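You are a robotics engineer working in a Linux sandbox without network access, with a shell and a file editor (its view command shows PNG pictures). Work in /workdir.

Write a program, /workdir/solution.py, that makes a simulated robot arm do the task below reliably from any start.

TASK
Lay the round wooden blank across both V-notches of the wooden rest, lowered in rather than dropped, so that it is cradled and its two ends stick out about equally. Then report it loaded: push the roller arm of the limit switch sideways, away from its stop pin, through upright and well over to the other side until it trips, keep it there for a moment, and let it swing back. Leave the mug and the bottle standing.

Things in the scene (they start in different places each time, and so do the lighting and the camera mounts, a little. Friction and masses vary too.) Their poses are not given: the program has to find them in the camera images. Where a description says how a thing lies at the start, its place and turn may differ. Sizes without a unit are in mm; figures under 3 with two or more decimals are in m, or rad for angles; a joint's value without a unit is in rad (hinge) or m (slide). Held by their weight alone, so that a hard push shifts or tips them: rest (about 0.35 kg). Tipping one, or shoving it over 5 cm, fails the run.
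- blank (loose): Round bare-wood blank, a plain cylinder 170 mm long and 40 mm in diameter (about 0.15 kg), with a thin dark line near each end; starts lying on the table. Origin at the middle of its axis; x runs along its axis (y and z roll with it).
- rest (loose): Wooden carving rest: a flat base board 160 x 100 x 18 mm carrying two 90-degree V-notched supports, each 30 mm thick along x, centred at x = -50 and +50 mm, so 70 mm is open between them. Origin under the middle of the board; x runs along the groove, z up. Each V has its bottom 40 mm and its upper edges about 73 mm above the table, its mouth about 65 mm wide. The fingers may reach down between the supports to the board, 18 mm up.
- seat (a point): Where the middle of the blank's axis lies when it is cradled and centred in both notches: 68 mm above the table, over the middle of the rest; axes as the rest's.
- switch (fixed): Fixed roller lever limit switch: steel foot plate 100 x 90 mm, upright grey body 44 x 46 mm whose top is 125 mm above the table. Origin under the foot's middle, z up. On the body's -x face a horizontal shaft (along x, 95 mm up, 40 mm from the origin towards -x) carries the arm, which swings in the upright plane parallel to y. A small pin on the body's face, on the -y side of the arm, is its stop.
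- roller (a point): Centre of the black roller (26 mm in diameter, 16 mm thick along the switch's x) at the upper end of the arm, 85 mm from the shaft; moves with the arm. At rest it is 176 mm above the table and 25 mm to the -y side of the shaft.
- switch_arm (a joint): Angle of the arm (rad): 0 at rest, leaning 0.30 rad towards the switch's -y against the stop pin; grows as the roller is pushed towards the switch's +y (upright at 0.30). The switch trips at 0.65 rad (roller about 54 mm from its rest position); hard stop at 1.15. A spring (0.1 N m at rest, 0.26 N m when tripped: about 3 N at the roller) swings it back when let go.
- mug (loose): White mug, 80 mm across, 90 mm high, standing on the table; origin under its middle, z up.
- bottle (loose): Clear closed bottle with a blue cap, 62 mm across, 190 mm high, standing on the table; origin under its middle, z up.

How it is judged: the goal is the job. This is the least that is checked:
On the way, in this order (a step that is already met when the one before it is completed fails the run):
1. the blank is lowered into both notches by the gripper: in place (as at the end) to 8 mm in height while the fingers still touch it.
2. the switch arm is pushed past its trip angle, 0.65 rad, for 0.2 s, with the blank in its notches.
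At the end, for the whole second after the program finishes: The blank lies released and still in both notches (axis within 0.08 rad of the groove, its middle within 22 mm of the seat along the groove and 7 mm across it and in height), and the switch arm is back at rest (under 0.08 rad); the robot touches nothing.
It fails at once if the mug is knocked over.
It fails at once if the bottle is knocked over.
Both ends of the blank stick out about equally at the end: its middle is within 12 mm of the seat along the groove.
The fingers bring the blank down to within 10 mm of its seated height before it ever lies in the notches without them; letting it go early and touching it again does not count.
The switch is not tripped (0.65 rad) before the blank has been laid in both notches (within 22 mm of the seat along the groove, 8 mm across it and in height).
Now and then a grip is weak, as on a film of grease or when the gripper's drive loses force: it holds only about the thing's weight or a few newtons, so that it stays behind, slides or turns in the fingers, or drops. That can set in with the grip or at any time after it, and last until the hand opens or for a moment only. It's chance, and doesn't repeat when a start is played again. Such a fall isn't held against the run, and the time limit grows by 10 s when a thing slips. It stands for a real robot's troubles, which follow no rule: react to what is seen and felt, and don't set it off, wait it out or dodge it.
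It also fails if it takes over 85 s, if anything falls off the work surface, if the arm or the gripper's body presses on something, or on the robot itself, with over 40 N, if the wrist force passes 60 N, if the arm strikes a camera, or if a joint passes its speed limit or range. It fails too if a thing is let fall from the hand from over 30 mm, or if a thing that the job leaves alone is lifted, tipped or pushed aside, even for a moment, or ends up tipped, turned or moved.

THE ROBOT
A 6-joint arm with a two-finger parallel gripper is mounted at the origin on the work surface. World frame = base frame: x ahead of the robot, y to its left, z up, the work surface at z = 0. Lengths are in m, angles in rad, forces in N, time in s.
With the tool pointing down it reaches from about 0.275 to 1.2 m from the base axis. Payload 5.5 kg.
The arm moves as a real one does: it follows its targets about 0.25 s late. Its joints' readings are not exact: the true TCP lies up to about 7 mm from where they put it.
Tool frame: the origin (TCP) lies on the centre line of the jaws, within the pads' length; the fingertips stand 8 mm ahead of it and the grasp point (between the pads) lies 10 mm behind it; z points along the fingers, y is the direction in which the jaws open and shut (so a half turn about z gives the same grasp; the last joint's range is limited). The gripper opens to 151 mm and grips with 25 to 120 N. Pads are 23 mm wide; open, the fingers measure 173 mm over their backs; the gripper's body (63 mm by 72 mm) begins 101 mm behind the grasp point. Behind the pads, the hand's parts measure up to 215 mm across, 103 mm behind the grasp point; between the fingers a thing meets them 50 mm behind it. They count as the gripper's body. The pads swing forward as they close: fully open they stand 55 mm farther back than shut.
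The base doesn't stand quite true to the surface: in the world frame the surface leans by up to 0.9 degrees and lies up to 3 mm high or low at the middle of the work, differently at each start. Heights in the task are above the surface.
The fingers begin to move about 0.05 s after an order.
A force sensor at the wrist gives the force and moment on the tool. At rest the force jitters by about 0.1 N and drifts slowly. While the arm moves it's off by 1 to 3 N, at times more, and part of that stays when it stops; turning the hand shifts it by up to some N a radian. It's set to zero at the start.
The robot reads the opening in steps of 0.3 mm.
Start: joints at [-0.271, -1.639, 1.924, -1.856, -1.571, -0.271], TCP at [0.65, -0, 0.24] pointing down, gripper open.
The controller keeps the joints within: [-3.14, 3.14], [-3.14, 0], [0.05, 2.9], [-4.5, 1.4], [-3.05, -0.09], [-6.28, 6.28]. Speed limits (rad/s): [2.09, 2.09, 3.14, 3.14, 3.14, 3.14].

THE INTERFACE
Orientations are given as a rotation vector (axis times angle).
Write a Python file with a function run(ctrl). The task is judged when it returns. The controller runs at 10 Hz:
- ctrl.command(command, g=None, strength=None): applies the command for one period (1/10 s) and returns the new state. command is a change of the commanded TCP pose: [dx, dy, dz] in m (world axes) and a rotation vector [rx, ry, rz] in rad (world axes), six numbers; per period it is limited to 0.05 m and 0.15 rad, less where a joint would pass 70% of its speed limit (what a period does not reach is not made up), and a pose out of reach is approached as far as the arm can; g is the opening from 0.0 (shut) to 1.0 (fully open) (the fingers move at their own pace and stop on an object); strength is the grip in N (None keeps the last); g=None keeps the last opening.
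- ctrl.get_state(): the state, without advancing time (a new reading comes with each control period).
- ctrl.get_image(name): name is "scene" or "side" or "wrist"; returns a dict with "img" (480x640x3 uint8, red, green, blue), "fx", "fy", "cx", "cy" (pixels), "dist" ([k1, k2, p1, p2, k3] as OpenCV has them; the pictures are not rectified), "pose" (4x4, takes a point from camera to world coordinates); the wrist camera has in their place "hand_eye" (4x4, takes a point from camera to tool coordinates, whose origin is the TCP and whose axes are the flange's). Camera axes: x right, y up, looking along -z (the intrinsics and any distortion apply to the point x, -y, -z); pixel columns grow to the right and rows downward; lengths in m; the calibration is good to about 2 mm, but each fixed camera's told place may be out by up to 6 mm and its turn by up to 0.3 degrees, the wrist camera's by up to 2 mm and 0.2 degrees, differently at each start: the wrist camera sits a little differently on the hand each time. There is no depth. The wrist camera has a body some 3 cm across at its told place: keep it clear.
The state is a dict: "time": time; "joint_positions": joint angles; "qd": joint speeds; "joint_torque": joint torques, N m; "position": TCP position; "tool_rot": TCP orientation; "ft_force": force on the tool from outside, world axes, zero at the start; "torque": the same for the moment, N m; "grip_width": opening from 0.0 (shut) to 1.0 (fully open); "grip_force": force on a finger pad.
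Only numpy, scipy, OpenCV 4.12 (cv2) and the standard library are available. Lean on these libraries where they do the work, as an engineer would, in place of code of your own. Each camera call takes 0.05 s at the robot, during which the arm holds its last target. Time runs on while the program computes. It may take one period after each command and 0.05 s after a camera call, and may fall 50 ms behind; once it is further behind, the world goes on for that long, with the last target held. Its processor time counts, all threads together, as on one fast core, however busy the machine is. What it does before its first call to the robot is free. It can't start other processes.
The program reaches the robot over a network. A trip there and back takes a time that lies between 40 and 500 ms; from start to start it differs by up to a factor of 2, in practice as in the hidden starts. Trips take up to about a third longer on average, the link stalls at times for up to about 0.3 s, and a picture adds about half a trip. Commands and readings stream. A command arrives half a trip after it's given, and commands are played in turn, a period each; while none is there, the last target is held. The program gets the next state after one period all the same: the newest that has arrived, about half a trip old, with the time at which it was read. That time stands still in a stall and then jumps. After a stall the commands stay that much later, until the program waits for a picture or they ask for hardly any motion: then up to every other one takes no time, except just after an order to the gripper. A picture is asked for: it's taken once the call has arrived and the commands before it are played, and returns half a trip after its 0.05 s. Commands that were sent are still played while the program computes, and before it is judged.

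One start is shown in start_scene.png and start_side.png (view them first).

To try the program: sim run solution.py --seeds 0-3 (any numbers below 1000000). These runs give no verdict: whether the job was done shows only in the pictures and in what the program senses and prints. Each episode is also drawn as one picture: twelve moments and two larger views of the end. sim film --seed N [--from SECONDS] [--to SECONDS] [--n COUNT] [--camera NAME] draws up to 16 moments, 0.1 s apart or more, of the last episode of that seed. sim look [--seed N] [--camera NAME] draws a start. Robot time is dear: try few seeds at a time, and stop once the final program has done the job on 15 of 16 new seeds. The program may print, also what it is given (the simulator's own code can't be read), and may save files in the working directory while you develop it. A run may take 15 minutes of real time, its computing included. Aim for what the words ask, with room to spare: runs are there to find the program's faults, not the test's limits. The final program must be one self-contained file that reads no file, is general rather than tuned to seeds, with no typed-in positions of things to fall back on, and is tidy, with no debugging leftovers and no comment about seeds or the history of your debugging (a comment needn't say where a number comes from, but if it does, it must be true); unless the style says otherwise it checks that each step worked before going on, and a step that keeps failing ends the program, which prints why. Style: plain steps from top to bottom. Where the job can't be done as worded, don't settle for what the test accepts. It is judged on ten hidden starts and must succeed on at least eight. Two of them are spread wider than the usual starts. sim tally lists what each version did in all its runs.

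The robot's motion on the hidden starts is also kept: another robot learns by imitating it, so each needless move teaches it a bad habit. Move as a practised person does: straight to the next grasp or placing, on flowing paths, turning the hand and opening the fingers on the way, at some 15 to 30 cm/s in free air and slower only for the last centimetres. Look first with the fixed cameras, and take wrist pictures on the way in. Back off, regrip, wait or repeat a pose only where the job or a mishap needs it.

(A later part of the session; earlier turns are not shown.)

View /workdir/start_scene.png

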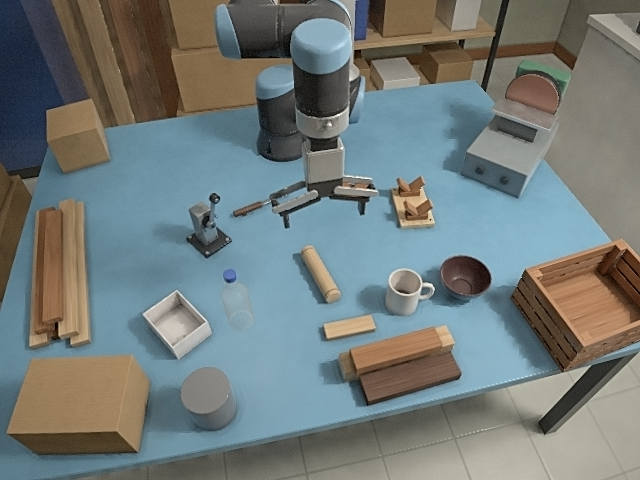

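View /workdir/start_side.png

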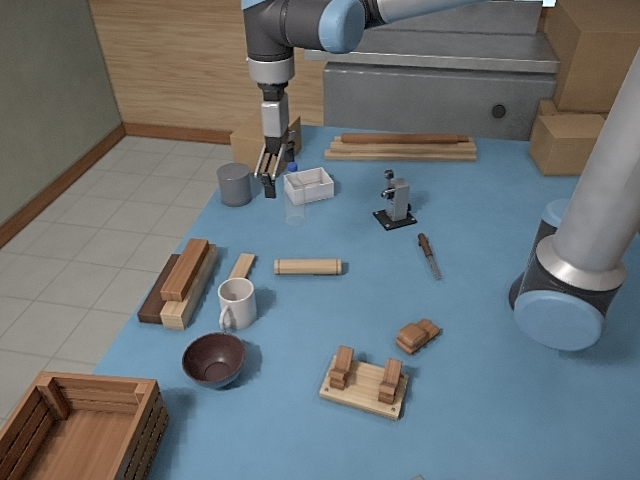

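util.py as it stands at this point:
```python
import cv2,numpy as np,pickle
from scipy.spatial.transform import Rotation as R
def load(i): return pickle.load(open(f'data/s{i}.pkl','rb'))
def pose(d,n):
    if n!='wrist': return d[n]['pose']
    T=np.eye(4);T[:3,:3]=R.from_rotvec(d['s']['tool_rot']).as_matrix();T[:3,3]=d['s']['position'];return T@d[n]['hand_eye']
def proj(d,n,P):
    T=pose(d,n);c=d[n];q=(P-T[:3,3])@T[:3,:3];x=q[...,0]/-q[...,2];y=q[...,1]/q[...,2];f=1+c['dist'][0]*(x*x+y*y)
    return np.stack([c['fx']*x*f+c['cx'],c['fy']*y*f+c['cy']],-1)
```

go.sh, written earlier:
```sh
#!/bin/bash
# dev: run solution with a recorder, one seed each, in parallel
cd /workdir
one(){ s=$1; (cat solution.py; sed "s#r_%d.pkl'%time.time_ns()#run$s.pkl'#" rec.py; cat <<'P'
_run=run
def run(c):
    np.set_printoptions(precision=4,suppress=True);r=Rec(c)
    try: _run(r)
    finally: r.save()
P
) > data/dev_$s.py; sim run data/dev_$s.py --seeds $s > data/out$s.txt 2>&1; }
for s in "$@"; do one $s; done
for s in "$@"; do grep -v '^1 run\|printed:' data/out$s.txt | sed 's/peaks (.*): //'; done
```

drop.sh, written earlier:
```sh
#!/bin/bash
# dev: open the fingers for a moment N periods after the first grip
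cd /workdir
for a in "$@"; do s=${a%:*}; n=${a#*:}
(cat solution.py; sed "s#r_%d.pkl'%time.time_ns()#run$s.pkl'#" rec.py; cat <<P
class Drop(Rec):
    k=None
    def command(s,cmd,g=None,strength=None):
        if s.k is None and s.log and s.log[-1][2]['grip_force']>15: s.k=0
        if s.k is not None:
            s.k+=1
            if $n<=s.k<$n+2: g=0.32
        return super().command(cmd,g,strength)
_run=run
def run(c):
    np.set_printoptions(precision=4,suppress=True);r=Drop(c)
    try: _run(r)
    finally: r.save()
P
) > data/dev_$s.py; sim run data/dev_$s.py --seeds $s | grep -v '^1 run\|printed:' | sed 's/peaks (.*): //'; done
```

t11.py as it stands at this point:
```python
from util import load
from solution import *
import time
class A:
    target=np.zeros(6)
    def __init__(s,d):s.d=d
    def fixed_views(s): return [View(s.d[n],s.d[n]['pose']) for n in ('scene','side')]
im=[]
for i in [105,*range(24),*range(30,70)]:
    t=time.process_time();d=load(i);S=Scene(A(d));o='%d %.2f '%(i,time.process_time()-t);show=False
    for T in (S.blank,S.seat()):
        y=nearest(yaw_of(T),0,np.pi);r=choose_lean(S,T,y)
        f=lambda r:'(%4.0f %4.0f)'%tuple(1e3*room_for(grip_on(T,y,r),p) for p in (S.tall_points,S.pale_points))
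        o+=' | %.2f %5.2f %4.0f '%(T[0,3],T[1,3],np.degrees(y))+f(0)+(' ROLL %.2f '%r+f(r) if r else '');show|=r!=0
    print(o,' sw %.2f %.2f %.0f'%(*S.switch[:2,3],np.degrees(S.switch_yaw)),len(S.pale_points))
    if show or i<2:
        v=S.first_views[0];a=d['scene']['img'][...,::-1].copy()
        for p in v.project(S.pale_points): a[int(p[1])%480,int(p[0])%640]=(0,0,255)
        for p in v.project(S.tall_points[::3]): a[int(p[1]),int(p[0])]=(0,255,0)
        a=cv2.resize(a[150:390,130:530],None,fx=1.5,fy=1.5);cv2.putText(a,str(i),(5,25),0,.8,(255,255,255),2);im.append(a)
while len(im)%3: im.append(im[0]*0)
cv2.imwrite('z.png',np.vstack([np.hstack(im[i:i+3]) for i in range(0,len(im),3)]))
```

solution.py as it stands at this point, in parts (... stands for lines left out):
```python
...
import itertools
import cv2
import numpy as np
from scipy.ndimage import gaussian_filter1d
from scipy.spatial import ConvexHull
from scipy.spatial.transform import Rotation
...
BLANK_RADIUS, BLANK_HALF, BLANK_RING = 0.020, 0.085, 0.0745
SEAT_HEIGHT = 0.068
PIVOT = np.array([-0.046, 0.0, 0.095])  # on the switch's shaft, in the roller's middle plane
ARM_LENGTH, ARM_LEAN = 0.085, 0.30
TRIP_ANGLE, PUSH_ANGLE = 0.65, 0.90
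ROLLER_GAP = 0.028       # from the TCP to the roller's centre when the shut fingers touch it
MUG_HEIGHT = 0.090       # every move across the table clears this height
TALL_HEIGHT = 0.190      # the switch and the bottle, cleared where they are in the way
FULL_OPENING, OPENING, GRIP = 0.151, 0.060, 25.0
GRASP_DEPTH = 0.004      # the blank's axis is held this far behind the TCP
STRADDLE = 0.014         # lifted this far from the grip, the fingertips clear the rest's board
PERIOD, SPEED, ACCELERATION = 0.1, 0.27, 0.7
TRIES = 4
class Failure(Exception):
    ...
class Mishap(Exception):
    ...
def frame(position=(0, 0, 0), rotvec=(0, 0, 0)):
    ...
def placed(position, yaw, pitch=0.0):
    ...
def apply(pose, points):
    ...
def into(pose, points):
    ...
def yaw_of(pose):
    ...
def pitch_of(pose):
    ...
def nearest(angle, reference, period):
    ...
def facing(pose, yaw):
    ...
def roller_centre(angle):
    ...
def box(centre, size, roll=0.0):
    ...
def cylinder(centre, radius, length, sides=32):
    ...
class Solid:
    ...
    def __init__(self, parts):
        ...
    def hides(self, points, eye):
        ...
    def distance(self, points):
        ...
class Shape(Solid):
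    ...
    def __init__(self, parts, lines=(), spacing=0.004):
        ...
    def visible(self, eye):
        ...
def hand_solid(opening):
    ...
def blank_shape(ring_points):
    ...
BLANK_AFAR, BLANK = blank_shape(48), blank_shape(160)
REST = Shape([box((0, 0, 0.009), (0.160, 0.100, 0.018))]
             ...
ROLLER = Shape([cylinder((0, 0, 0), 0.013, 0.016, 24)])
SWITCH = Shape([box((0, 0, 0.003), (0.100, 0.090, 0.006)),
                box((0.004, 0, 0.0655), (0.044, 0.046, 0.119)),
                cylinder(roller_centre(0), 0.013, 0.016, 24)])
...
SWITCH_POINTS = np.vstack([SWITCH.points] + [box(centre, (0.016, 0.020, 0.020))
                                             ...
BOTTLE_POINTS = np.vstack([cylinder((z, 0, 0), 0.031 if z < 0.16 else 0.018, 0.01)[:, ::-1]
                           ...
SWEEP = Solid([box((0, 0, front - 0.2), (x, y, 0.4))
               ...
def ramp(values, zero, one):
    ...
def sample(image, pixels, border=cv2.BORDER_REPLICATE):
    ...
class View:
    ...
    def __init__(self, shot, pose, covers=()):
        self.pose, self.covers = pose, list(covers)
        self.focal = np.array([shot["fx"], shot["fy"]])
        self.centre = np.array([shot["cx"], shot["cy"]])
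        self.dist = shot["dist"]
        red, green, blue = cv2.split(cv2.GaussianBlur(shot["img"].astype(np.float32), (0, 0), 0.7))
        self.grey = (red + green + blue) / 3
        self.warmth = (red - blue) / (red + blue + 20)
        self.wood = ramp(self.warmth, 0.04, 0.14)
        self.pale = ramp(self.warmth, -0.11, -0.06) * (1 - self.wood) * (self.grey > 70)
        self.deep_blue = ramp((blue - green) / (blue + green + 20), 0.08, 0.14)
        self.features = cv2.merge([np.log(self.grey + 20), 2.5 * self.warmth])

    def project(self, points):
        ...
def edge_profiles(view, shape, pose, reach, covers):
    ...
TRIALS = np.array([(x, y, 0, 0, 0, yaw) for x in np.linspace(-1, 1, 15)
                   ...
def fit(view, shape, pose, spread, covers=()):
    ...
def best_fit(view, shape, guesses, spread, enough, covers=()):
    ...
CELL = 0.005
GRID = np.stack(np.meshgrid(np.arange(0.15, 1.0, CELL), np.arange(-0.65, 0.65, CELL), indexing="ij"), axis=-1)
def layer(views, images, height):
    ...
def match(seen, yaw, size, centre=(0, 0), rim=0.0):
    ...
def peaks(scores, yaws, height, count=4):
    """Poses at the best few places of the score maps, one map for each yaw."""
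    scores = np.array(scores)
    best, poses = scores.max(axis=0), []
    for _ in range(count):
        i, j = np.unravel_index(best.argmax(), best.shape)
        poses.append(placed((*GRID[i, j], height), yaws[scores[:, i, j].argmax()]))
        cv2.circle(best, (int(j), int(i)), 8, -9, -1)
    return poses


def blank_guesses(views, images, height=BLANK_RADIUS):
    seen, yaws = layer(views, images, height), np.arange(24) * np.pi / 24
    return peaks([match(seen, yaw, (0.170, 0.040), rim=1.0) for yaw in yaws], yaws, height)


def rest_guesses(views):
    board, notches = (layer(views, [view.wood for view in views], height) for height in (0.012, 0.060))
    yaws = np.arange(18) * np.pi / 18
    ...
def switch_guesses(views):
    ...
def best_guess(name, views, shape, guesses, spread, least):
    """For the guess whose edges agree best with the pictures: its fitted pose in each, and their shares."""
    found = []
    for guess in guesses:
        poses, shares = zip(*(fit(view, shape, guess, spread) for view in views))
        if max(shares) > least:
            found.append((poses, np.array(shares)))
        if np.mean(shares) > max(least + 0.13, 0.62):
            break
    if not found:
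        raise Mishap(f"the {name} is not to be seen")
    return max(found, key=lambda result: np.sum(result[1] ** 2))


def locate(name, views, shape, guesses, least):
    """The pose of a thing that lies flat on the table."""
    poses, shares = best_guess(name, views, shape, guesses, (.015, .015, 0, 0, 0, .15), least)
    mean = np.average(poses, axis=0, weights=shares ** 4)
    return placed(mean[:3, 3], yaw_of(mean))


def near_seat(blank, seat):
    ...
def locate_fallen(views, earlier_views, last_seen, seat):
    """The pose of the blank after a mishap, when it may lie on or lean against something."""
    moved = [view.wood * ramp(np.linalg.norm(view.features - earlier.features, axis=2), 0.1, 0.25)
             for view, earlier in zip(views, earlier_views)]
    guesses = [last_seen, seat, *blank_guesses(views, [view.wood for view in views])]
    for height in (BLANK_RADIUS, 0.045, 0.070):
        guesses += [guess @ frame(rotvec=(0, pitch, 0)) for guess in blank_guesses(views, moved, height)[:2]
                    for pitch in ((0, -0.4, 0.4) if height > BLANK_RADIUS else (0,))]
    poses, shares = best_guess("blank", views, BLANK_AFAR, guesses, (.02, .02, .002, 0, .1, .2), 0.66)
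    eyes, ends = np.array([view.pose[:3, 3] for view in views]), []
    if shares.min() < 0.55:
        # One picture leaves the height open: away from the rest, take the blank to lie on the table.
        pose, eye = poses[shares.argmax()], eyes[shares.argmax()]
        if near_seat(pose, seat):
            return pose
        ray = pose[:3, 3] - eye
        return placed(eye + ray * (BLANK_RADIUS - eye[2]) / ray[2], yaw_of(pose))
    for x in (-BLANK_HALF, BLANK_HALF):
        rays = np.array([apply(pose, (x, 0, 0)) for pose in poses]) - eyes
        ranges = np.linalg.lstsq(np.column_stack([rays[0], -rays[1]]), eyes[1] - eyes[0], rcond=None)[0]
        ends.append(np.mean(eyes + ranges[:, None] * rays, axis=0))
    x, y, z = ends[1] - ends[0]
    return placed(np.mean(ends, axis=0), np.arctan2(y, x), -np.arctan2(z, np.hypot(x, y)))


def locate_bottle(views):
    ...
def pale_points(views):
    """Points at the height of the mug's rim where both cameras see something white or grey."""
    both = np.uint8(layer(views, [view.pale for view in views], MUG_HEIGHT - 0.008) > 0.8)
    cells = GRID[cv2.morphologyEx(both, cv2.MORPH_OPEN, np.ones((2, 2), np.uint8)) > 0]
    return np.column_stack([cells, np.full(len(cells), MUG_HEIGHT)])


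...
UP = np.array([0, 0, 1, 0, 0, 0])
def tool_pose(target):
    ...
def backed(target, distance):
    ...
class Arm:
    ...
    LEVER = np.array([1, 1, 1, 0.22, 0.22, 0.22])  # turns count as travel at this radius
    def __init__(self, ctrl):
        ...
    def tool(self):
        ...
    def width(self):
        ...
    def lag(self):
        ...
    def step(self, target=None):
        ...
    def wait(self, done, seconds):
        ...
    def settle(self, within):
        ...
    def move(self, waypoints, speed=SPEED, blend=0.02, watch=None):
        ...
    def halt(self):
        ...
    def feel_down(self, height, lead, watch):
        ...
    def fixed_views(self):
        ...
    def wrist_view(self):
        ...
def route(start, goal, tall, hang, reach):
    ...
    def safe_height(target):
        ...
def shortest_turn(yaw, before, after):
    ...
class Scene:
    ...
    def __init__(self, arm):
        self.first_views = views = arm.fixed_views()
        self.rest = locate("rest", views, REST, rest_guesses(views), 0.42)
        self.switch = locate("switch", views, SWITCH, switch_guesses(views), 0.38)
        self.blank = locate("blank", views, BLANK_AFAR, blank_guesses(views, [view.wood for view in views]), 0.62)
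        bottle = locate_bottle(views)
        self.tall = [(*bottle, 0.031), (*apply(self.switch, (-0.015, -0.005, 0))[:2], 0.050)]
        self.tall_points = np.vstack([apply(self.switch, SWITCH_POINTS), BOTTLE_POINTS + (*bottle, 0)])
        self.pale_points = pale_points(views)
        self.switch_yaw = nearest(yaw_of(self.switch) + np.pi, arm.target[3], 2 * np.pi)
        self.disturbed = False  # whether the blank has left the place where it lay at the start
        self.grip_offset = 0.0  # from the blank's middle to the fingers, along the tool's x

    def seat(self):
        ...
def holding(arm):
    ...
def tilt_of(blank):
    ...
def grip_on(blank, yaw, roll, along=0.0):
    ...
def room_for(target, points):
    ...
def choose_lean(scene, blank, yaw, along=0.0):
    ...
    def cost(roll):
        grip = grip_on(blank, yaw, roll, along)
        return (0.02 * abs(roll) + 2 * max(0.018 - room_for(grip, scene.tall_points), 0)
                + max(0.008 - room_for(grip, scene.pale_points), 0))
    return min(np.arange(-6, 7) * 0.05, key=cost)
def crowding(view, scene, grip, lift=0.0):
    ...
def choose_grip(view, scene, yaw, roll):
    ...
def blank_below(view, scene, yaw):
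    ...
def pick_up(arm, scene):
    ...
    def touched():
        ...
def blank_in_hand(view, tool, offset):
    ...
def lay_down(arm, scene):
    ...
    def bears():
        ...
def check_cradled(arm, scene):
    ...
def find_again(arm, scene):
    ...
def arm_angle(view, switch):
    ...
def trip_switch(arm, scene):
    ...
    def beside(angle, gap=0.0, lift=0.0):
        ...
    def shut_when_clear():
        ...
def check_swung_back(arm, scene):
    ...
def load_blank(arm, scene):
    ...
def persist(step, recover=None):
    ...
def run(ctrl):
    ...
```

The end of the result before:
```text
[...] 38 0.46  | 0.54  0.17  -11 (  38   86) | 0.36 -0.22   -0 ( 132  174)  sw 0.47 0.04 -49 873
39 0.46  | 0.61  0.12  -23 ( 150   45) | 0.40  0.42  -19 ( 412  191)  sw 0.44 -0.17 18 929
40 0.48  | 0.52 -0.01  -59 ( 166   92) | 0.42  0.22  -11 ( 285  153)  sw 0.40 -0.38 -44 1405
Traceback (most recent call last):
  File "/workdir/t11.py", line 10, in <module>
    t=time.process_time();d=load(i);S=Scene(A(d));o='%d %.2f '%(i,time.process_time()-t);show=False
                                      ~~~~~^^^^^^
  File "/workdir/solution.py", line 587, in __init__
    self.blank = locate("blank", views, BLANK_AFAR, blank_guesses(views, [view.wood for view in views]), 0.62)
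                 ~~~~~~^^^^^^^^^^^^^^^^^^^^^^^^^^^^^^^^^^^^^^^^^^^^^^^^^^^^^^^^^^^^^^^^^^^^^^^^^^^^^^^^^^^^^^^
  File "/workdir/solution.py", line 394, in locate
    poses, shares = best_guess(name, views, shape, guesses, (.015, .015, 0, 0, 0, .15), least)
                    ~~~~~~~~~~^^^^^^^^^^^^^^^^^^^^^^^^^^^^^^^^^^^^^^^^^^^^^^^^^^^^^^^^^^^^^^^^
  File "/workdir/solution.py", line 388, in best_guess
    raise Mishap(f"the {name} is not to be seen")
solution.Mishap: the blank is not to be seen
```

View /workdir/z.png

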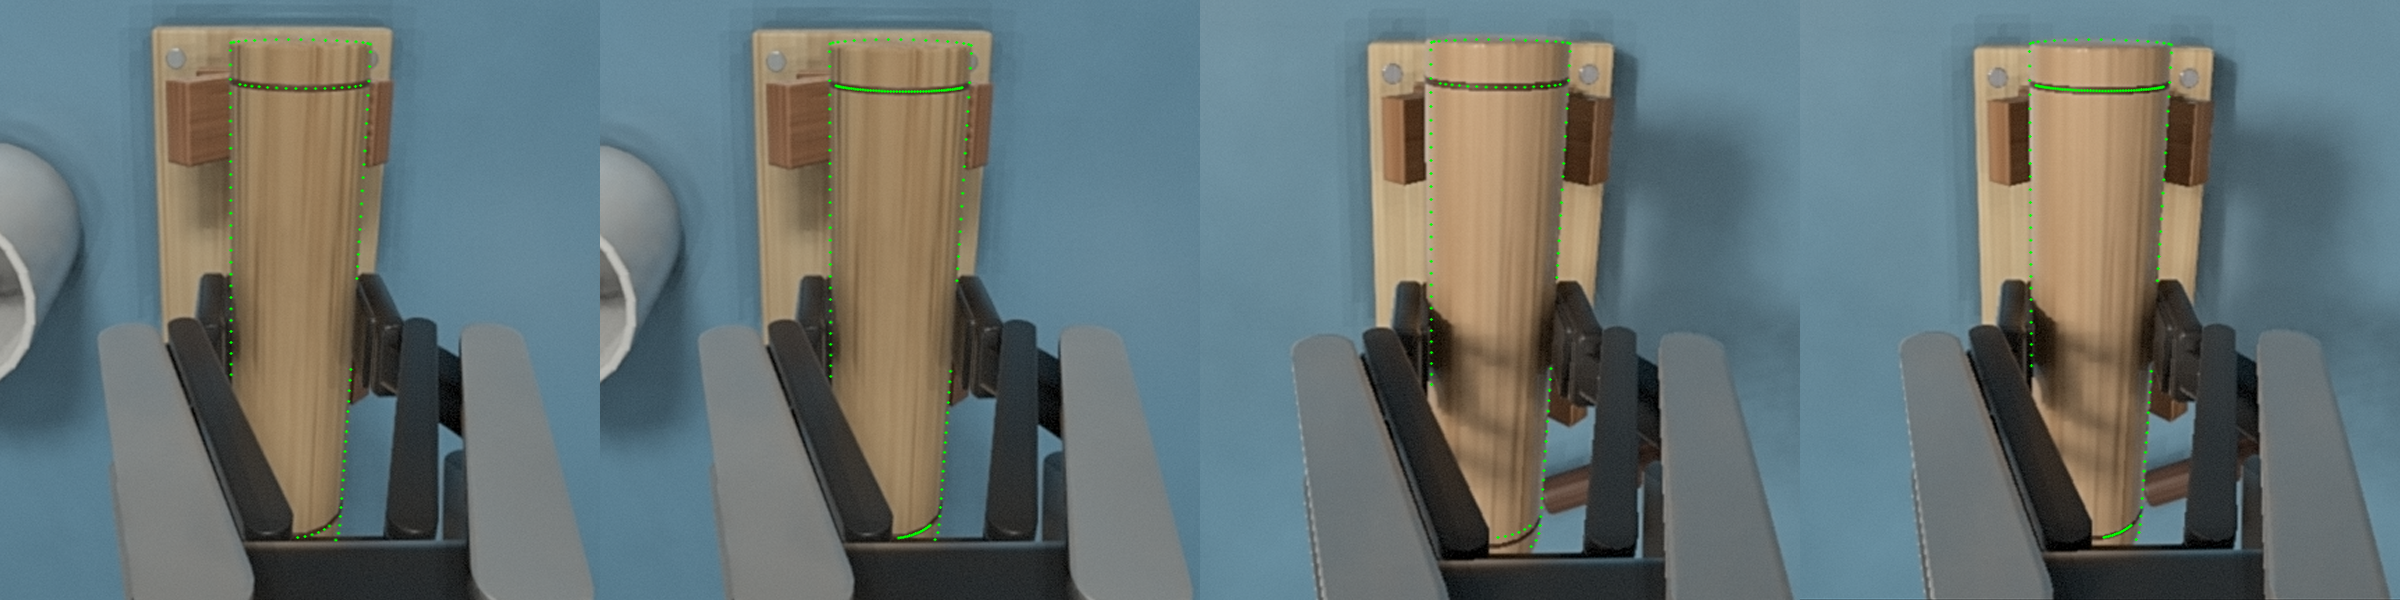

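```bash
cd /workdir; python3 - <<'E'
s=open('t11.py').read()
s=s.replace("    t=time.process_time();d=load(i);S=Scene(A(d));o=","""    t=time.process_time();d=load(i)
    try: S=Scene(A(d))
    except Mishap as e:
        print(i,e)
        for n in ('scene','side'): im.append(cv2.resize(d[n]['img'][150:390,130:530,::-1],None,fx=1.5,fy=1.5))
        continue
    o=""").replace("[105,*range(24),*range(30,70)]","[105,33,*range(41,70)]")
open('t11.py','w').write(s)
E
OMP_NUM_THREADS=1 python3 t11.py
```

View /workdir/z.png

```text
105 0.49  | 0.49 -0.11  -16 (  -8  157) ROLL -0.20 (  19  157) | 0.43  0.44    3 ( 534   85)  sw 0.43 -0.22 26 980
33 0.54  | 0.57 -0.29  -12 (   7   63) ROLL 0.30 (  14   63) | 0.53  0.08    3 ( 187   59)  sw 0.46 0.39 -51 1007
41 the blank is not to be seen
42 0.48  | 0.59  0.27    5 ( 247   90) | 0.56  0.10   20 (  94   84)  sw 0.50 -0.24 49 820
43 0.62  | 0.63 -0.07   12 (  34  116) | 0.41  0.14  -17 ( 328   14)  sw 0.39 -0.43 45 1058
44 0.50  | 0.45  0.14   71 ( 249   -9) ROLL 0.30 ( 236   -3) | 0.47  0.33  -11 ( 323   99)  sw 0.52 -0.24 -9 998
45 0.48  | 0.52 -0.21   32 (  97   84) | 0.53 -0.01    7 ( 155   43)  sw 0.47 0.28 41 1216
46 0.48  | 0.51  0.38   21 ( 481  202) | 0.58 -0.03   19 ( 104  -12)  sw 0.48 -0.28 1 987
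47 0.47  | 0.52 -0.12  -64 ( 143  130) | 0.47 -0.43   25 ( 345  157)  sw 0.49 0.22 34 803
48 0.48  | 0.44  0.20   26 (  57    6) | 0.40 -0.35    2 ( 223   14)  sw 0.45 0.00 -47 949
49 0.50  | 0.57 -0.03   26 (  95  112) | 0.42  0.36   34 ( 410  138)  sw 0.44 -0.27 13 1043
50 0.50  | 0.48 -0.21   48 ( 143  150) | 0.51  0.11    4 ( 191  -11)  sw 0.50 0.43 -12 1498
51 1.00  | 0.47  0.40  -14 ( 208  174) | 0.36 -0.23   16 ( 122   88)  sw 0.45 0.06 33 1024
52 0.49  | 0.54  0.07  -46 (  95   66) | 0.41 -0.34  -33 ( 283  129)  sw 0.45 0.23 -3 1226
53 0.50  | 0.34  0.41   55 ( 186  143) | 0.44 -0.24   13 ( 156  154)  sw 0.42 0.05 -20 856
54 0.46  | 0.60  0.33    2 ( 304  117) | 0.41 -0.40   -7 ( 168   98)  sw 0.49 -0.11 53 893
55 0.46  | 0.52 -0.23  -28 ( 135   89) | 0.43  0.37   31 ( 156  108)  sw 0.46 0.06 12 1138
56 0.47  | 0.49 -0.33   25 ( 162   93) | 0.58  0.01  -10 ( 116   23)  sw 0.53 0.30 12 1175
57 0.51  | 0.42  0.24  -10 ( 142  151) | 0.55 -0.26   15 ( 141   87)  sw 0.62 0.02 -1 1210
58 0.48  | 0.55  0.39  -14 ( 318   77) | 0.47  0.05  -24 ( 137   78)  sw 0.39 -0.19 -27 806
59 0.53  | 0.41 -0.09  -73 ( 180  175) | 0.42  0.17   18 ( 369  143)  sw 0.44 -0.46 -31 1178
60 0.49  | 0.70  0.03   48 (  62   14) | 0.43  0.34   34 ( 361  146)  sw 0.43 -0.23 -57 805
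61 0.46  | 0.54 -0.17   37 (  68  167) | 0.42  0.42   31 ( 152   91)  sw 0.48 0.14 12 976
62 0.47  | 0.47 -0.22  -17 ( 111  -10) ROLL 0.30 ( 107    5) | 0.40  0.36   26 ( 162  112)  sw 0.47 0.08 -56 1084
63 0.47  | 0.62 -0.13  -23 (  52   97) | 0.50  0.29  -15 ( 262  158)  sw 0.48 -0.31 -1 845
64 0.49  | 0.39 -0.39  -22 ( 350  219) | 0.57  0.03    9 ( 127   11)  sw 0.52 0.36 6 1114
65 0.50  | 0.36 -0.32  -23 ( 216    9) | 0.32  0.40  -31 ( 175   68)  sw 0.46 0.10 -55 987
66 0.50  | 0.58 -0.07   -8 ( 124   28) | 0.58  0.24   -4 ( 346   14)  sw 0.54 -0.34 4 834
67 0.52  | 0.53 -0.06  -35 (  65  106) | 0.51 -0.37  -10 ( 115   86)  sw 0.54 0.16 -56 974
68 0.47  | 0.57 -0.06   -1 ( 121   78) | 0.49  0.32    1 ( 393  104)  sw 0.50 -0.33 29 832
69 0.48  | 0.44  0.38   19 ( 432  122) | 0.52  0.11   -4 ( 178   14)  sw 0.42 -0.20 23 790
```

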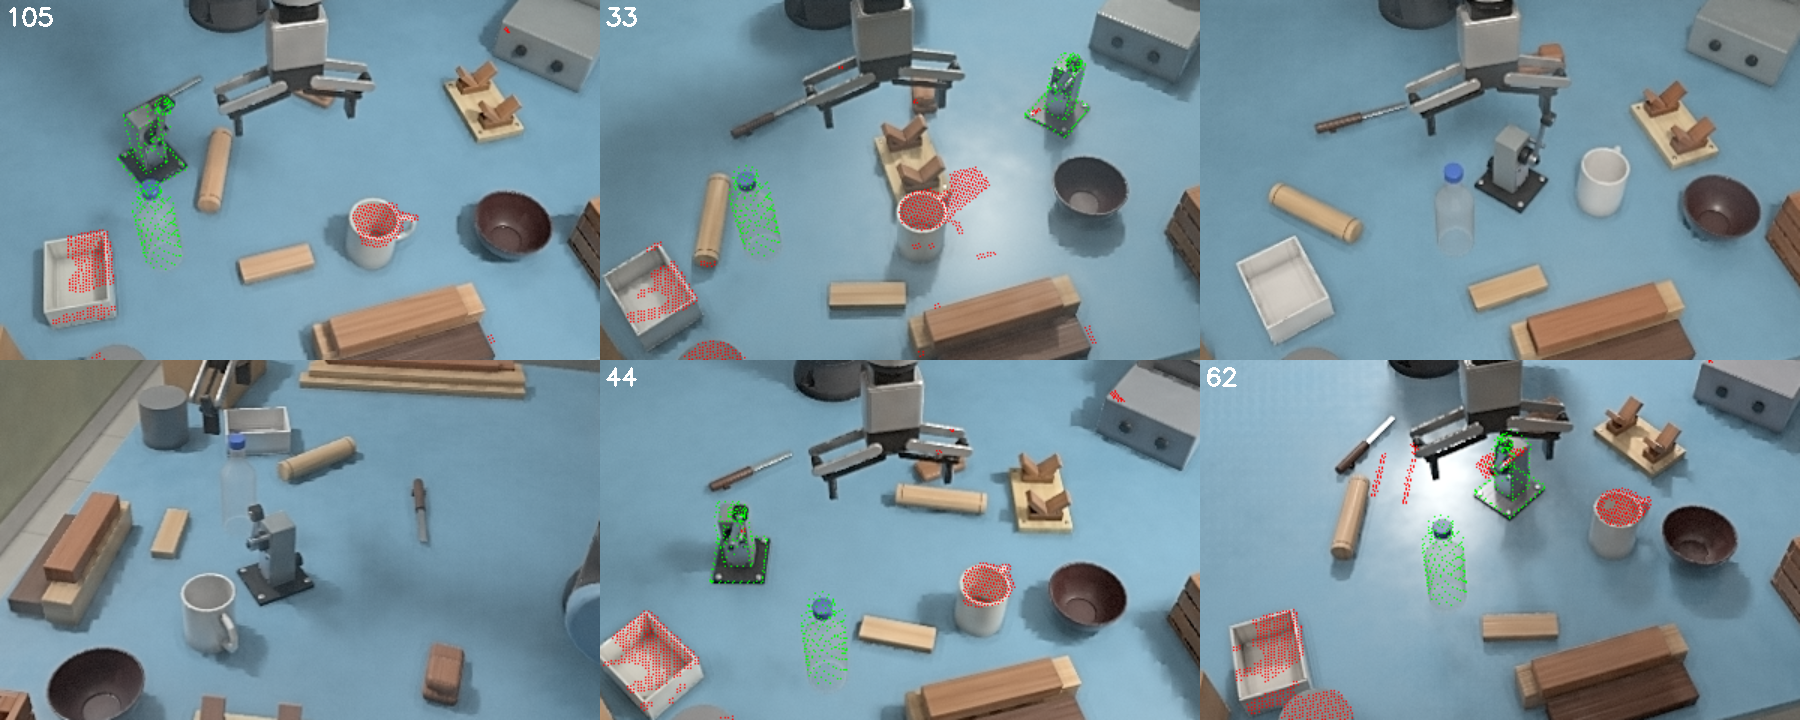

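```bash
cd /workdir; cat > t12.py <<'E'
from util import load
from solution import *
from t11a import A
np.set_printoptions(precision=2,suppress=True)
d=load(41);V=A(d).fixed_views()
for g in blank_guesses(V,[v.wood for v in V]): print(g[:3,3],[fit(v,BLANK_AFAR,g,(.015,.015,0,0,0,.15))[1] for v in V])
rows=[]
for i in [*range(24),*range(30,70)]:
    d=load(i);V=A(d).fixed_views()
    T=placed((.515,-.33,.02),.9) if i==41 else Scene(A(d)).blank
    P=apply(T,[(x,0,z) for x in np.linspace(-.06,.06,9) for z in (0,.01)])[None]
    rows.append([i]+[f for v in V for f in (np.median(v.warmth[200:400,200:480]),np.median(sample(v.warmth,v.project(P))))])
r=np.array(rows);print(r[np.argsort(r[:,4])][:6]);print(r[np.argsort(r[:,2])][:6]);print(r.min(0),r.mean(0),r.max(0))
V=A(load(41)).fixed_views();cv2.imwrite('z.png',np.hstack([v.wood*255 for v in V]))
E
sed -n '1,7p' t11.py > t11a.py; python3 t12.py
```

View /workdir/z.png

```text
[0.77 0.   0.02] [np.float64(0.4397590361445783), np.float64(0.49044585987261147)]
[0.76 0.04 0.02] [np.float64(0.463855421686747), np.float64(0.46496815286624205)]
[0.51 0.38 0.02] [np.float64(0.49382716049382713), np.float64(0.30666666666666664)]
[ 0.77 -0.04  0.02] [np.float64(0.4430379746835443), np.float64(0.445859872611465)]
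[[35.   -0.11  0.16 -0.18  0.08]
 [41.   -0.17  0.19 -0.17  0.08]
 [39.   -0.17  0.17 -0.15  0.12]
 [22.   -0.17  0.16 -0.18  0.14]
 [69.   -0.18  0.15 -0.13  0.14]
 [ 9.   -0.14  0.21 -0.18  0.14]]
[[31.   -0.12  0.14 -0.18  0.17]
 [37.   -0.15  0.14 -0.18  0.16]
 [59.   -0.17  0.14 -0.19  0.2 ]
 [43.   -0.11  0.15 -0.18  0.19]
 [50.   -0.17  0.15 -0.14  0.15]
 [57.   -0.13  0.15 -0.19  0.17]]
[ 0.   -0.18  0.14 -0.2   0.08] [35.25 -0.15  0.18 -0.17  0.17] [69.   -0.1   0.23 -0.12  0.21]
[ WARN:0@32.071] global loadsave.cpp:1063 imwrite_ Unsupported depth image for selected encoder is fallbacked to CV_8U.
```

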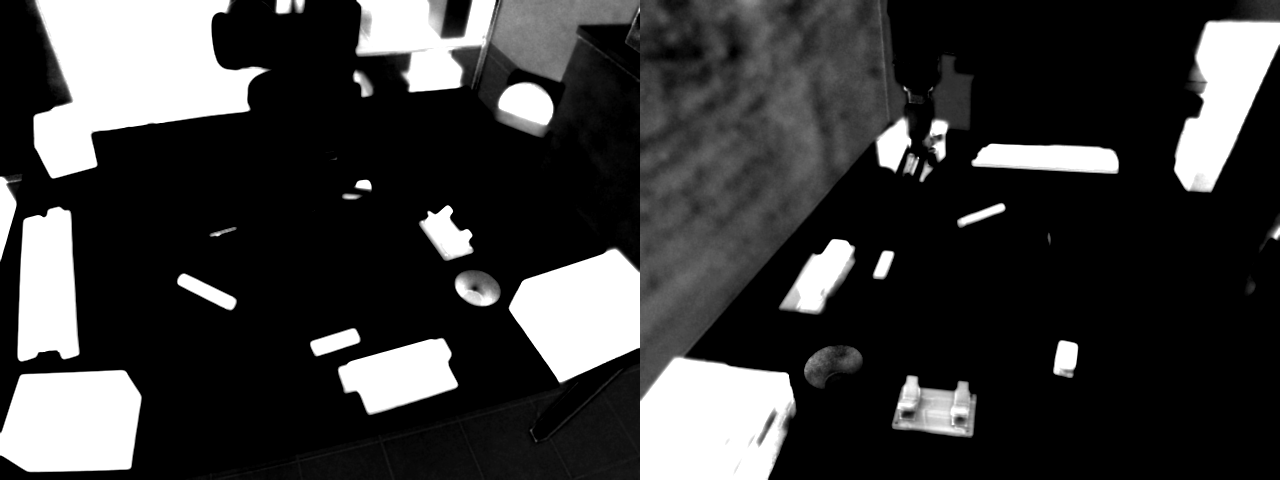

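```bash
cd /workdir; python3 - <<'E'
s=open('dev_solution.py').read()
def rep(a,b,n=1):
    global s
    assert s.count(a)==n,(a,s.count(a))
    s=s.replace(a,b)
rep("ramp(self.warmth, 0.04, 0.14)","ramp(self.warmth, 0.02, 0.10)")
rep("(int(j), int(i)), 8, -9, -1)","(int(j), int(i)), 14, -9, -1)")
rep("max(least + 0.13, 0.62)","max(least + 0.1, 0.56)")
rep("np.ones((2, 2), np.uint8)","np.ones((4, 4), np.uint8)")
rep('''def blank_guesses(views, images, height=BLANK_RADIUS):
    seen, yaws = layer(views, images, height), np.arange(24) * np.pi / 24
''','''def blank_guesses(views, images=None, height=BLANK_RADIUS):
    seen, yaws = layer(views, images or [view.wood for view in views], height), np.arange(24) * np.pi / 24
''')
rep('''def locate(name, views, shape, guesses, least):
    """The pose of a thing that lies flat on the table."""
''','''def locate(name, views, shape, search, least):
    """The pose of a thing that lies flat on the table, searched for in both views and then in each."""
    guesses = (guess for some in (views, views[:1], views[1:]) for guess in search(some))
''')
rep("*blank_guesses(views, [view.wood for view in views])]","*blank_guesses(views), *blank_guesses(views[:1]), *blank_guesses(views[1:])]")
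rep("rest_guesses(views), 0.42","rest_guesses, 0.42")
rep("switch_guesses(views), 0.38","switch_guesses, 0.38")
rep("blank_guesses(views, [view.wood for view in views]), 0.62","blank_guesses, 0.62")
rep('''        return (0.02 * abs(roll) + 2 * max(0.018 - room_for(grip, scene.tall_points), 0)
                + max(0.008 - room_for(grip, scene.pale_points), 0))
''','''        tall, pale = room_for(grip, scene.tall_points), room_for(grip, scene.pale_points)
        return 0.02 * abs(roll) + 2 * max(0.018 - tall, 0) + (grip[2] < 0.05) * max(0.008 - pale, 0)
''')
open('dev_solution.py','w').write(s)
open('solution.py','w').write(''.join(l for l in s.splitlines(True) if '#DEV' not in l))
s=open('t11.py').read()
s=s.replace("[105,33,*range(41,70)]","[105,*range(24),*range(30,70)]").replace("    if show or i<2:","""    if 1:
        for sh,T in ((BLANK_AFAR,S.blank),(REST,S.rest),(SWITCH,S.switch)): print('   %.2f'%np.mean([fit(v,sh,T,(.015,.015,0,0,0,.1))[1] for v in S.first_views]),end='')
        print()
    if show:""").replace("len(S.pale_points))","end='')")
open('t11.py','w').write(s)
E
OMP_NUM_THREADS=1 python3 t11.py; sed -i 's/cat solution.py/cat dev_solution.py/' go.sh drop.sh; ./go.sh 105 33
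```

```text
105 0.49  | 0.49 -0.11  -16 (  -8  160) ROLL -0.20 (  19  160) | 0.43  0.44    3 ( 534  220)  sw 0.43 -0.22 26   0.81   0.73   0.64
0 0.47  | 0.47  0.08   51 ( 177  176) | 0.39 -0.25   -6 ( 175  258)  sw 0.39 0.42 4   0.82   0.72   0.72
1 0.47  | 0.46 -0.17  -46 (  97  225) | 0.60 -0.06   16 (  56  164)  sw 0.52 0.18 -58   0.79   0.71   0.71
2 0.46  | 0.51  0.25  -42 ( 360  152) | 0.58 -0.07  -31 ( 127   47)  sw 0.50 -0.37 -41   0.81   0.70   0.69
3 0.45  | 0.60 -0.10   10 (  35  141) | 0.56 -0.38  -24 (  94   84)  sw 0.50 0.23 2   0.84   0.66   0.67
4 0.44  | 0.49  0.22  -53 ( 252  107) | 0.45  0.06  -22 ( 156  138)  sw 0.41 -0.23 -2   0.82   0.70   0.71
5 0.47  | 0.52  0.13  -19 ( 116  143) | 0.50 -0.23    0 ( 105  118)  sw 0.53 0.40 -48   0.85   0.73   0.73
6 0.47  | 0.44 -0.27  -11 ( 171  174) | 0.46  0.29  -12 ( 128  216)  sw 0.56 0.02 40   0.78   0.67   0.64
7 0.47  | 0.54 -0.24  -33 (  93  105) | 0.54  0.03   22 ( 161  123)  sw 0.50 0.34 -26   0.81   0.69   0.68
8 0.48  | 0.44  0.33   37 ( 312  177) | 0.50 -0.37   -8 ( 154  110)  sw 0.63 -0.07 -28   0.82   0.71   0.64
9 0.47  | 0.47 -0.35   12 ( 201  156) | 0.45  0.01   29 ( 116  137)  sw 0.40 0.26 -50   0.82   0.64   0.70
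10 0.45  | 0.47 -0.27  -31 ( 156  169) | 0.54  0.03   24 ( 121  152)  sw 0.52 0.34 -20   0.77   0.63   0.69
11 0.46  | 0.55  0.35  -50 ( 121  188) | 0.52 -0.25  -26 ( 133   87)  sw 0.50 0.08 2   0.84   0.67   0.69
12 0.46  | 0.59 -0.17  -10 ( 126   77) | 0.47  0.09  -26 ( 183   14)  sw 0.40 0.44 5   0.78   0.64   0.73
13 0.46  | 0.43 -0.24  -15 ( 157  241) | 0.56  0.05  -34 ( 123   53)  sw 0.58 0.34 37   0.76   0.73   0.67
14 0.46  | 0.51  0.04   44 (  33  134) | 0.47 -0.40   14 ( 261  158)  sw 0.50 0.18 -49   0.77   0.68   0.69
15 0.47  | 0.46  0.21  -41 ( 120  112) | 0.56 -0.14  -11 (  88  159)  sw 0.63 0.09 39   0.80   0.69   0.68
16 0.45  | 0.51  0.13   26 ( 175   51) | 0.41 -0.22   30 ( 319  157)  sw 0.44 0.41 28   0.85   0.68   0.71
17 0.46  | 0.40  0.22  -22 ( 180  220) | 0.45 -0.46    7 ( 210  215)  sw 0.46 -0.13 11   0.81   0.78   0.71
18 0.45  | 0.53  0.37  -47 ( 222  181) | 0.45 -0.36    5 ( 194  190)  sw 0.55 -0.02 27   0.85   0.77   0.57
19 0.46  | 0.43  0.10  -42 ( 105  187) | 0.52 -0.28    3 ( 100   84)  sw 0.53 0.32 -7   0.85   0.77   0.73
20 0.47  | 0.38  0.28   11 ( 315  141) | 0.52 -0.41   33 ( 124  121)  sw 0.56 -0.14 -26   0.85   0.66   0.68
21 0.50  | 0.57 -0.27  -37 (  75   88) | 0.46  0.41  -27 ( 119  514)  sw 0.51 0.14 18   0.82   0.69   0.65
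22 0.77  | 0.56 -0.26   22 ( 105   38) | 0.40  0.32   23 ( 119  248)  sw 0.47 0.09 -51   0.71   0.70   0.75
23 0.47  | 0.49  0.39  -21 ( 399  181) | 0.48  0.05  -19 ( 218   84)  sw 0.42 -0.28 -16   0.86   0.65   0.69
30 0.47  | 0.43 -0.38   15 ( 247  183) | 0.41  0.40  -27 ( 132   91)  sw 0.52 0.14 17   0.79   0.70   0.70
31 0.49  | 0.42 -0.44  -27 ( 319  127) | 0.45 -0.03  -22 ( 144  125)  sw 0.40 0.27 58   0.83   0.67   0.66
32 0.50  | 0.56  0.25  -22 (  35   65) | 0.48 -0.24   12 ( 139   83)  sw 0.53 0.10 5   0.86   0.75   0.63
33 0.83  | 0.57 -0.29  -12 (   7  102) ROLL 0.30 (  14  102) | 0.53  0.08    3 ( 187   84)  sw 0.46 0.39 -51   0.67   0.66   0.70
34 0.50  | 0.40  0.34    6 ( 264  109) | 0.59 -0.30   28 (  68   41)  sw 0.64 -0.02 20   0.86   0.71   0.71
35 0.51  | 0.53 -0.36   38 ( 102   92) | 0.43  0.21   28 ( 186  272)  sw 0.47 -0.12 -41   0.74   0.67   0.64
36 0.50  | 0.66  0.01  -19 (  60   38) | 0.54  0.38   26 ( 429  189)  sw 0.55 -0.24 -9   0.83   0.74   0.68
37 0.46  | 0.40  0.28   33 ( 417  114) | 0.65  0.01  -30 (  54  128)  sw 0.57 -0.32 22   0.82   0.64   0.74
38 0.45  | 0.54  0.17  -11 (  38  281) | 0.36 -0.22   -0 ( 132  263)  sw 0.47 0.04 -49   0.84   0.77   0.73
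39 0.45  | 0.61  0.12  -23 ( 150   46) | 0.40  0.42  -19 ( 412  196)  sw 0.44 -0.17 18   0.87   0.65   0.65
40 0.42  | 0.52 -0.01  -59 ( 166  101) | 0.42  0.22  -11 ( 285  153)  sw 0.40 -0.38 -44   0.85   0.72   0.68
41 0.44  | 0.55 -0.29   48 ( 174   24) | 0.50  0.40    7 ( 206   84)  sw 0.55 0.07 42   0.84   0.72   0.66
42 0.41  | 0.59  0.27    5 ( 247   91) | 0.56  0.10   20 (  94   96)  sw 0.50 -0.24 49   0.90   0.69   0.68
43 0.42  | 0.63 -0.07   12 (  34  116) | 0.41  0.14  -17 ( 328  178)  sw 0.39 -0.43 45   0.85   0.61   0.63
44 0.45  | 0.45  0.14   71 ( 250  363) | 0.47  0.33  -11 ( 323  466)  sw 0.52 -0.24 -9   0.85   0.62   0.70
45 0.46  | 0.52 -0.21   32 (  97  153) | 0.53 -0.01    7 ( 155   86)  sw 0.47 0.28 41   0.84   0.73   0.65
46 0.43  | 0.51  0.38   21 ( 481  232) | 0.58 -0.03   19 ( 104   84)  sw 0.48 -0.28 1   0.89   0.74   0.69
47 0.45  | 0.52 -0.12  -64 ( 143  148) | 0.47 -0.43   25 ( 345  157)  sw 0.49 0.22 34   0.80   0.66   0.69
48 0.44  | 0.44  0.20   26 (  57   99) | 0.40 -0.35    2 ( 223  255)  sw 0.45 0.00 -47   0.81   0.75   0.71
49 0.42  | 0.57 -0.03   26 (  95  112) | 0.42  0.36   34 ( 410  273)  sw 0.44 -0.27 13   0.83   0.65   0.69
50 0.44  | 0.48 -0.21   48 ( 143  184) | 0.51  0.11    4 ( 191  112)  sw 0.50 0.43 -12   0.79   0.75   0.73
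51 0.69  | 0.47  0.40  -14 ( 213  246) | 0.36 -0.23   16 ( 119  188)  sw 0.45 0.05 -145   0.82   0.74   0.58
52 0.47  | 0.54  0.07  -46 (  95   74) | 0.41 -0.34  -33 ( 283  130)  sw 0.45 0.23 -3   0.78   0.68   0.77
53 0.44  | 0.34  0.41   55 ( 186  266) | 0.44 -0.24   13 ( 156  156)  sw 0.42 0.05 -20   0.90   0.75   0.63
54 0.47  | 0.60  0.33    2 ( 304  117) | 0.41 -0.40   -7 ( 168  176)  sw 0.49 -0.11 53   0.88   0.68   0.64
55 0.46  | 0.52 -0.23  -28 ( 135  149) | 0.43  0.37   31 ( 156  108)  sw 0.46 0.06 12   0.83   0.63   0.65
56 0.43  | 0.49 -0.33   25 ( 162   93) | 0.58  0.01  -10 ( 116   32)  sw 0.53 0.30 12   0.81   0.65   0.67
57 0.47  | 0.42  0.24  -10 ( 142  151) | 0.55 -0.26   15 ( 140   87)  sw 0.62 0.02 -1   0.86   0.76   0.64
58 0.46  | 0.55  0.39  -14 ( 318  478) | 0.47  0.05  -24 ( 137  290)  sw 0.39 -0.19 -27   0.89   0.71   0.72
59 0.43  | 0.41 -0.09  -73 ( 180  245) | 0.42  0.17   18 ( 369  169)  sw 0.44 -0.46 -31   0.75   0.66   0.71
60 0.46  | 0.70  0.03   48 (  62   17) | 0.43  0.34   34 ( 361  175)  sw 0.43 -0.23 -57   0.80   0.64   0.70
61 0.45  | 0.54 -0.17   37 (  68  175) | 0.42  0.42   31 ( 152   93)  sw 0.48 0.14 12   0.89   0.65   0.64
62 0.45  | 0.47 -0.22  -17 ( 111  165) | 0.40  0.36   26 ( 162  191)  sw 0.47 0.08 -56   0.85   0.67   0.66
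63 0.43  | 0.62 -0.13  -23 (  52  101) | 0.50  0.29  -15 ( 262  158)  sw 0.48 -0.31 -1   0.81   0.69   0.79
64 0.43  | 0.39 -0.39  -22 ( 350  219) | 0.57  0.03    9 ( 127   82)  sw 0.52 0.36 6   0.80   0.69   0.68
65 0.44  | 0.36 -0.32  -23 ( 216  287) | 0.32  0.40  -31 ( 175  292)  sw 0.46 0.10 -55   0.81   0.70   0.62
66 0.45  | 0.58 -0.07   -8 ( 124   34) | 0.58  0.24   -4 ( 346   77)  sw 0.54 -0.34 4   0.81   0.66   0.66
67 0.43  | 0.53 -0.06  -35 (  65  106) | 0.51 -0.37  -10 ( 115  163)  sw 0.54 0.16 -56   0.80   0.66   0.74
68 0.43  | 0.57 -0.06   -1 ( 121   78) | 0.49  0.32    1 ( 393  104)  sw 0.50 -0.33 29   0.85   0.69   0.68
69 0.44  | 0.44  0.38   19 ( 432  122) | 0.52  0.11   -4 ( 178   65)  sw 0.42 -0.20 23   0.85   0.70   0.69
seed 105: ran (21.96 s, 0.62 s of it while the program computed)
  {'wrist_N': 18.24, 'joint_speed': 0.29}
    blank 0.9910714285714286 [ 0.4939 -0.11    0.0283] [ 0.4856 -0.1118  0.02  ] -0.008092328933395475
    grip 0.0 0 [0. 0.] roll -0.2
    rest roll 0.0
    held 0.8805031446540881 [0.0001 0.0027 0.0008] -0.004372770560092889
    rest 0.7592592592592593 [0.4415 0.4384 0.0075] [0.4315 0.4388 0.    ]
    contact [ 0.0001  0.0001 -0.0002] -0.0020191778695434343 10.489566656830698
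    cradled 0.9590643274853801 0.6666666666666666 [ 0.0001 -0.0003  0.0012] -0.007967965730310488 [0.4424 0.4392 0.0067]
    The blank is cradled, 0.1 mm from centred.
    switch 0.5702127659574469 [ 0.4388 -0.2224  0.0024] [ 0.43   -0.2224  0.    ]
    roller 0.84 0.9498238261391065
    push 3.781553030027143 2.4843803979456425
    The switch was tripped with 3.8 N, its arm at 0.95 rad.
    roller 0.6511627906976745 0.0077420891295700844
    The switch's arm is back at rest.
seed 105 drawn, picture: /workdir/pics/film_98_105.png
seed 33: ran (22.02 s, 0.96 s of it while the program computed)
  {'wrist_N': 24.86, 'joint_speed': 0.31}
    blank 1.0 [ 0.5755 -0.2931  0.0234] [ 0.5697 -0.2879  0.02  ] -0.0028268890313365826
    grip 0.0 0 [0. 0.] roll 0.30000000000000004
    rest roll 0.0
    held 0.7884615384615384 [-0.0001  0.0006  0.0007] 0.0019226024675500985
    rest 0.82 [0.5331 0.0712 0.002 ] [0.5267 0.0769 0.    ]
    contact [0.0003 0.0001 0.0001] -0.0016922622791661623 14.417237568312121
    cradled 0.8682634730538922 0.624390243902439 [-0.      0.0004  0.0015] -0.005536916960518226 [0.5343 0.0708 0.0019]
    The blank is cradled, 0.0 mm from centred.
    switch 0.5849056603773585 [ 0.4557  0.3919 -0.007 ] [0.4559 0.3931 0.    ]
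    roller 0.8518518518518519 0.9262556325690516
    push 4.598404238739227 2.710161041468382
    The switch was tripped with 4.6 N, its arm at 0.93 rad.
    roller 0.7441860465116279 0.000990669345967199
    The switch's arm is back at rest.
seed 33 drawn, picture: /workdir/pics/film_99_33.png
```

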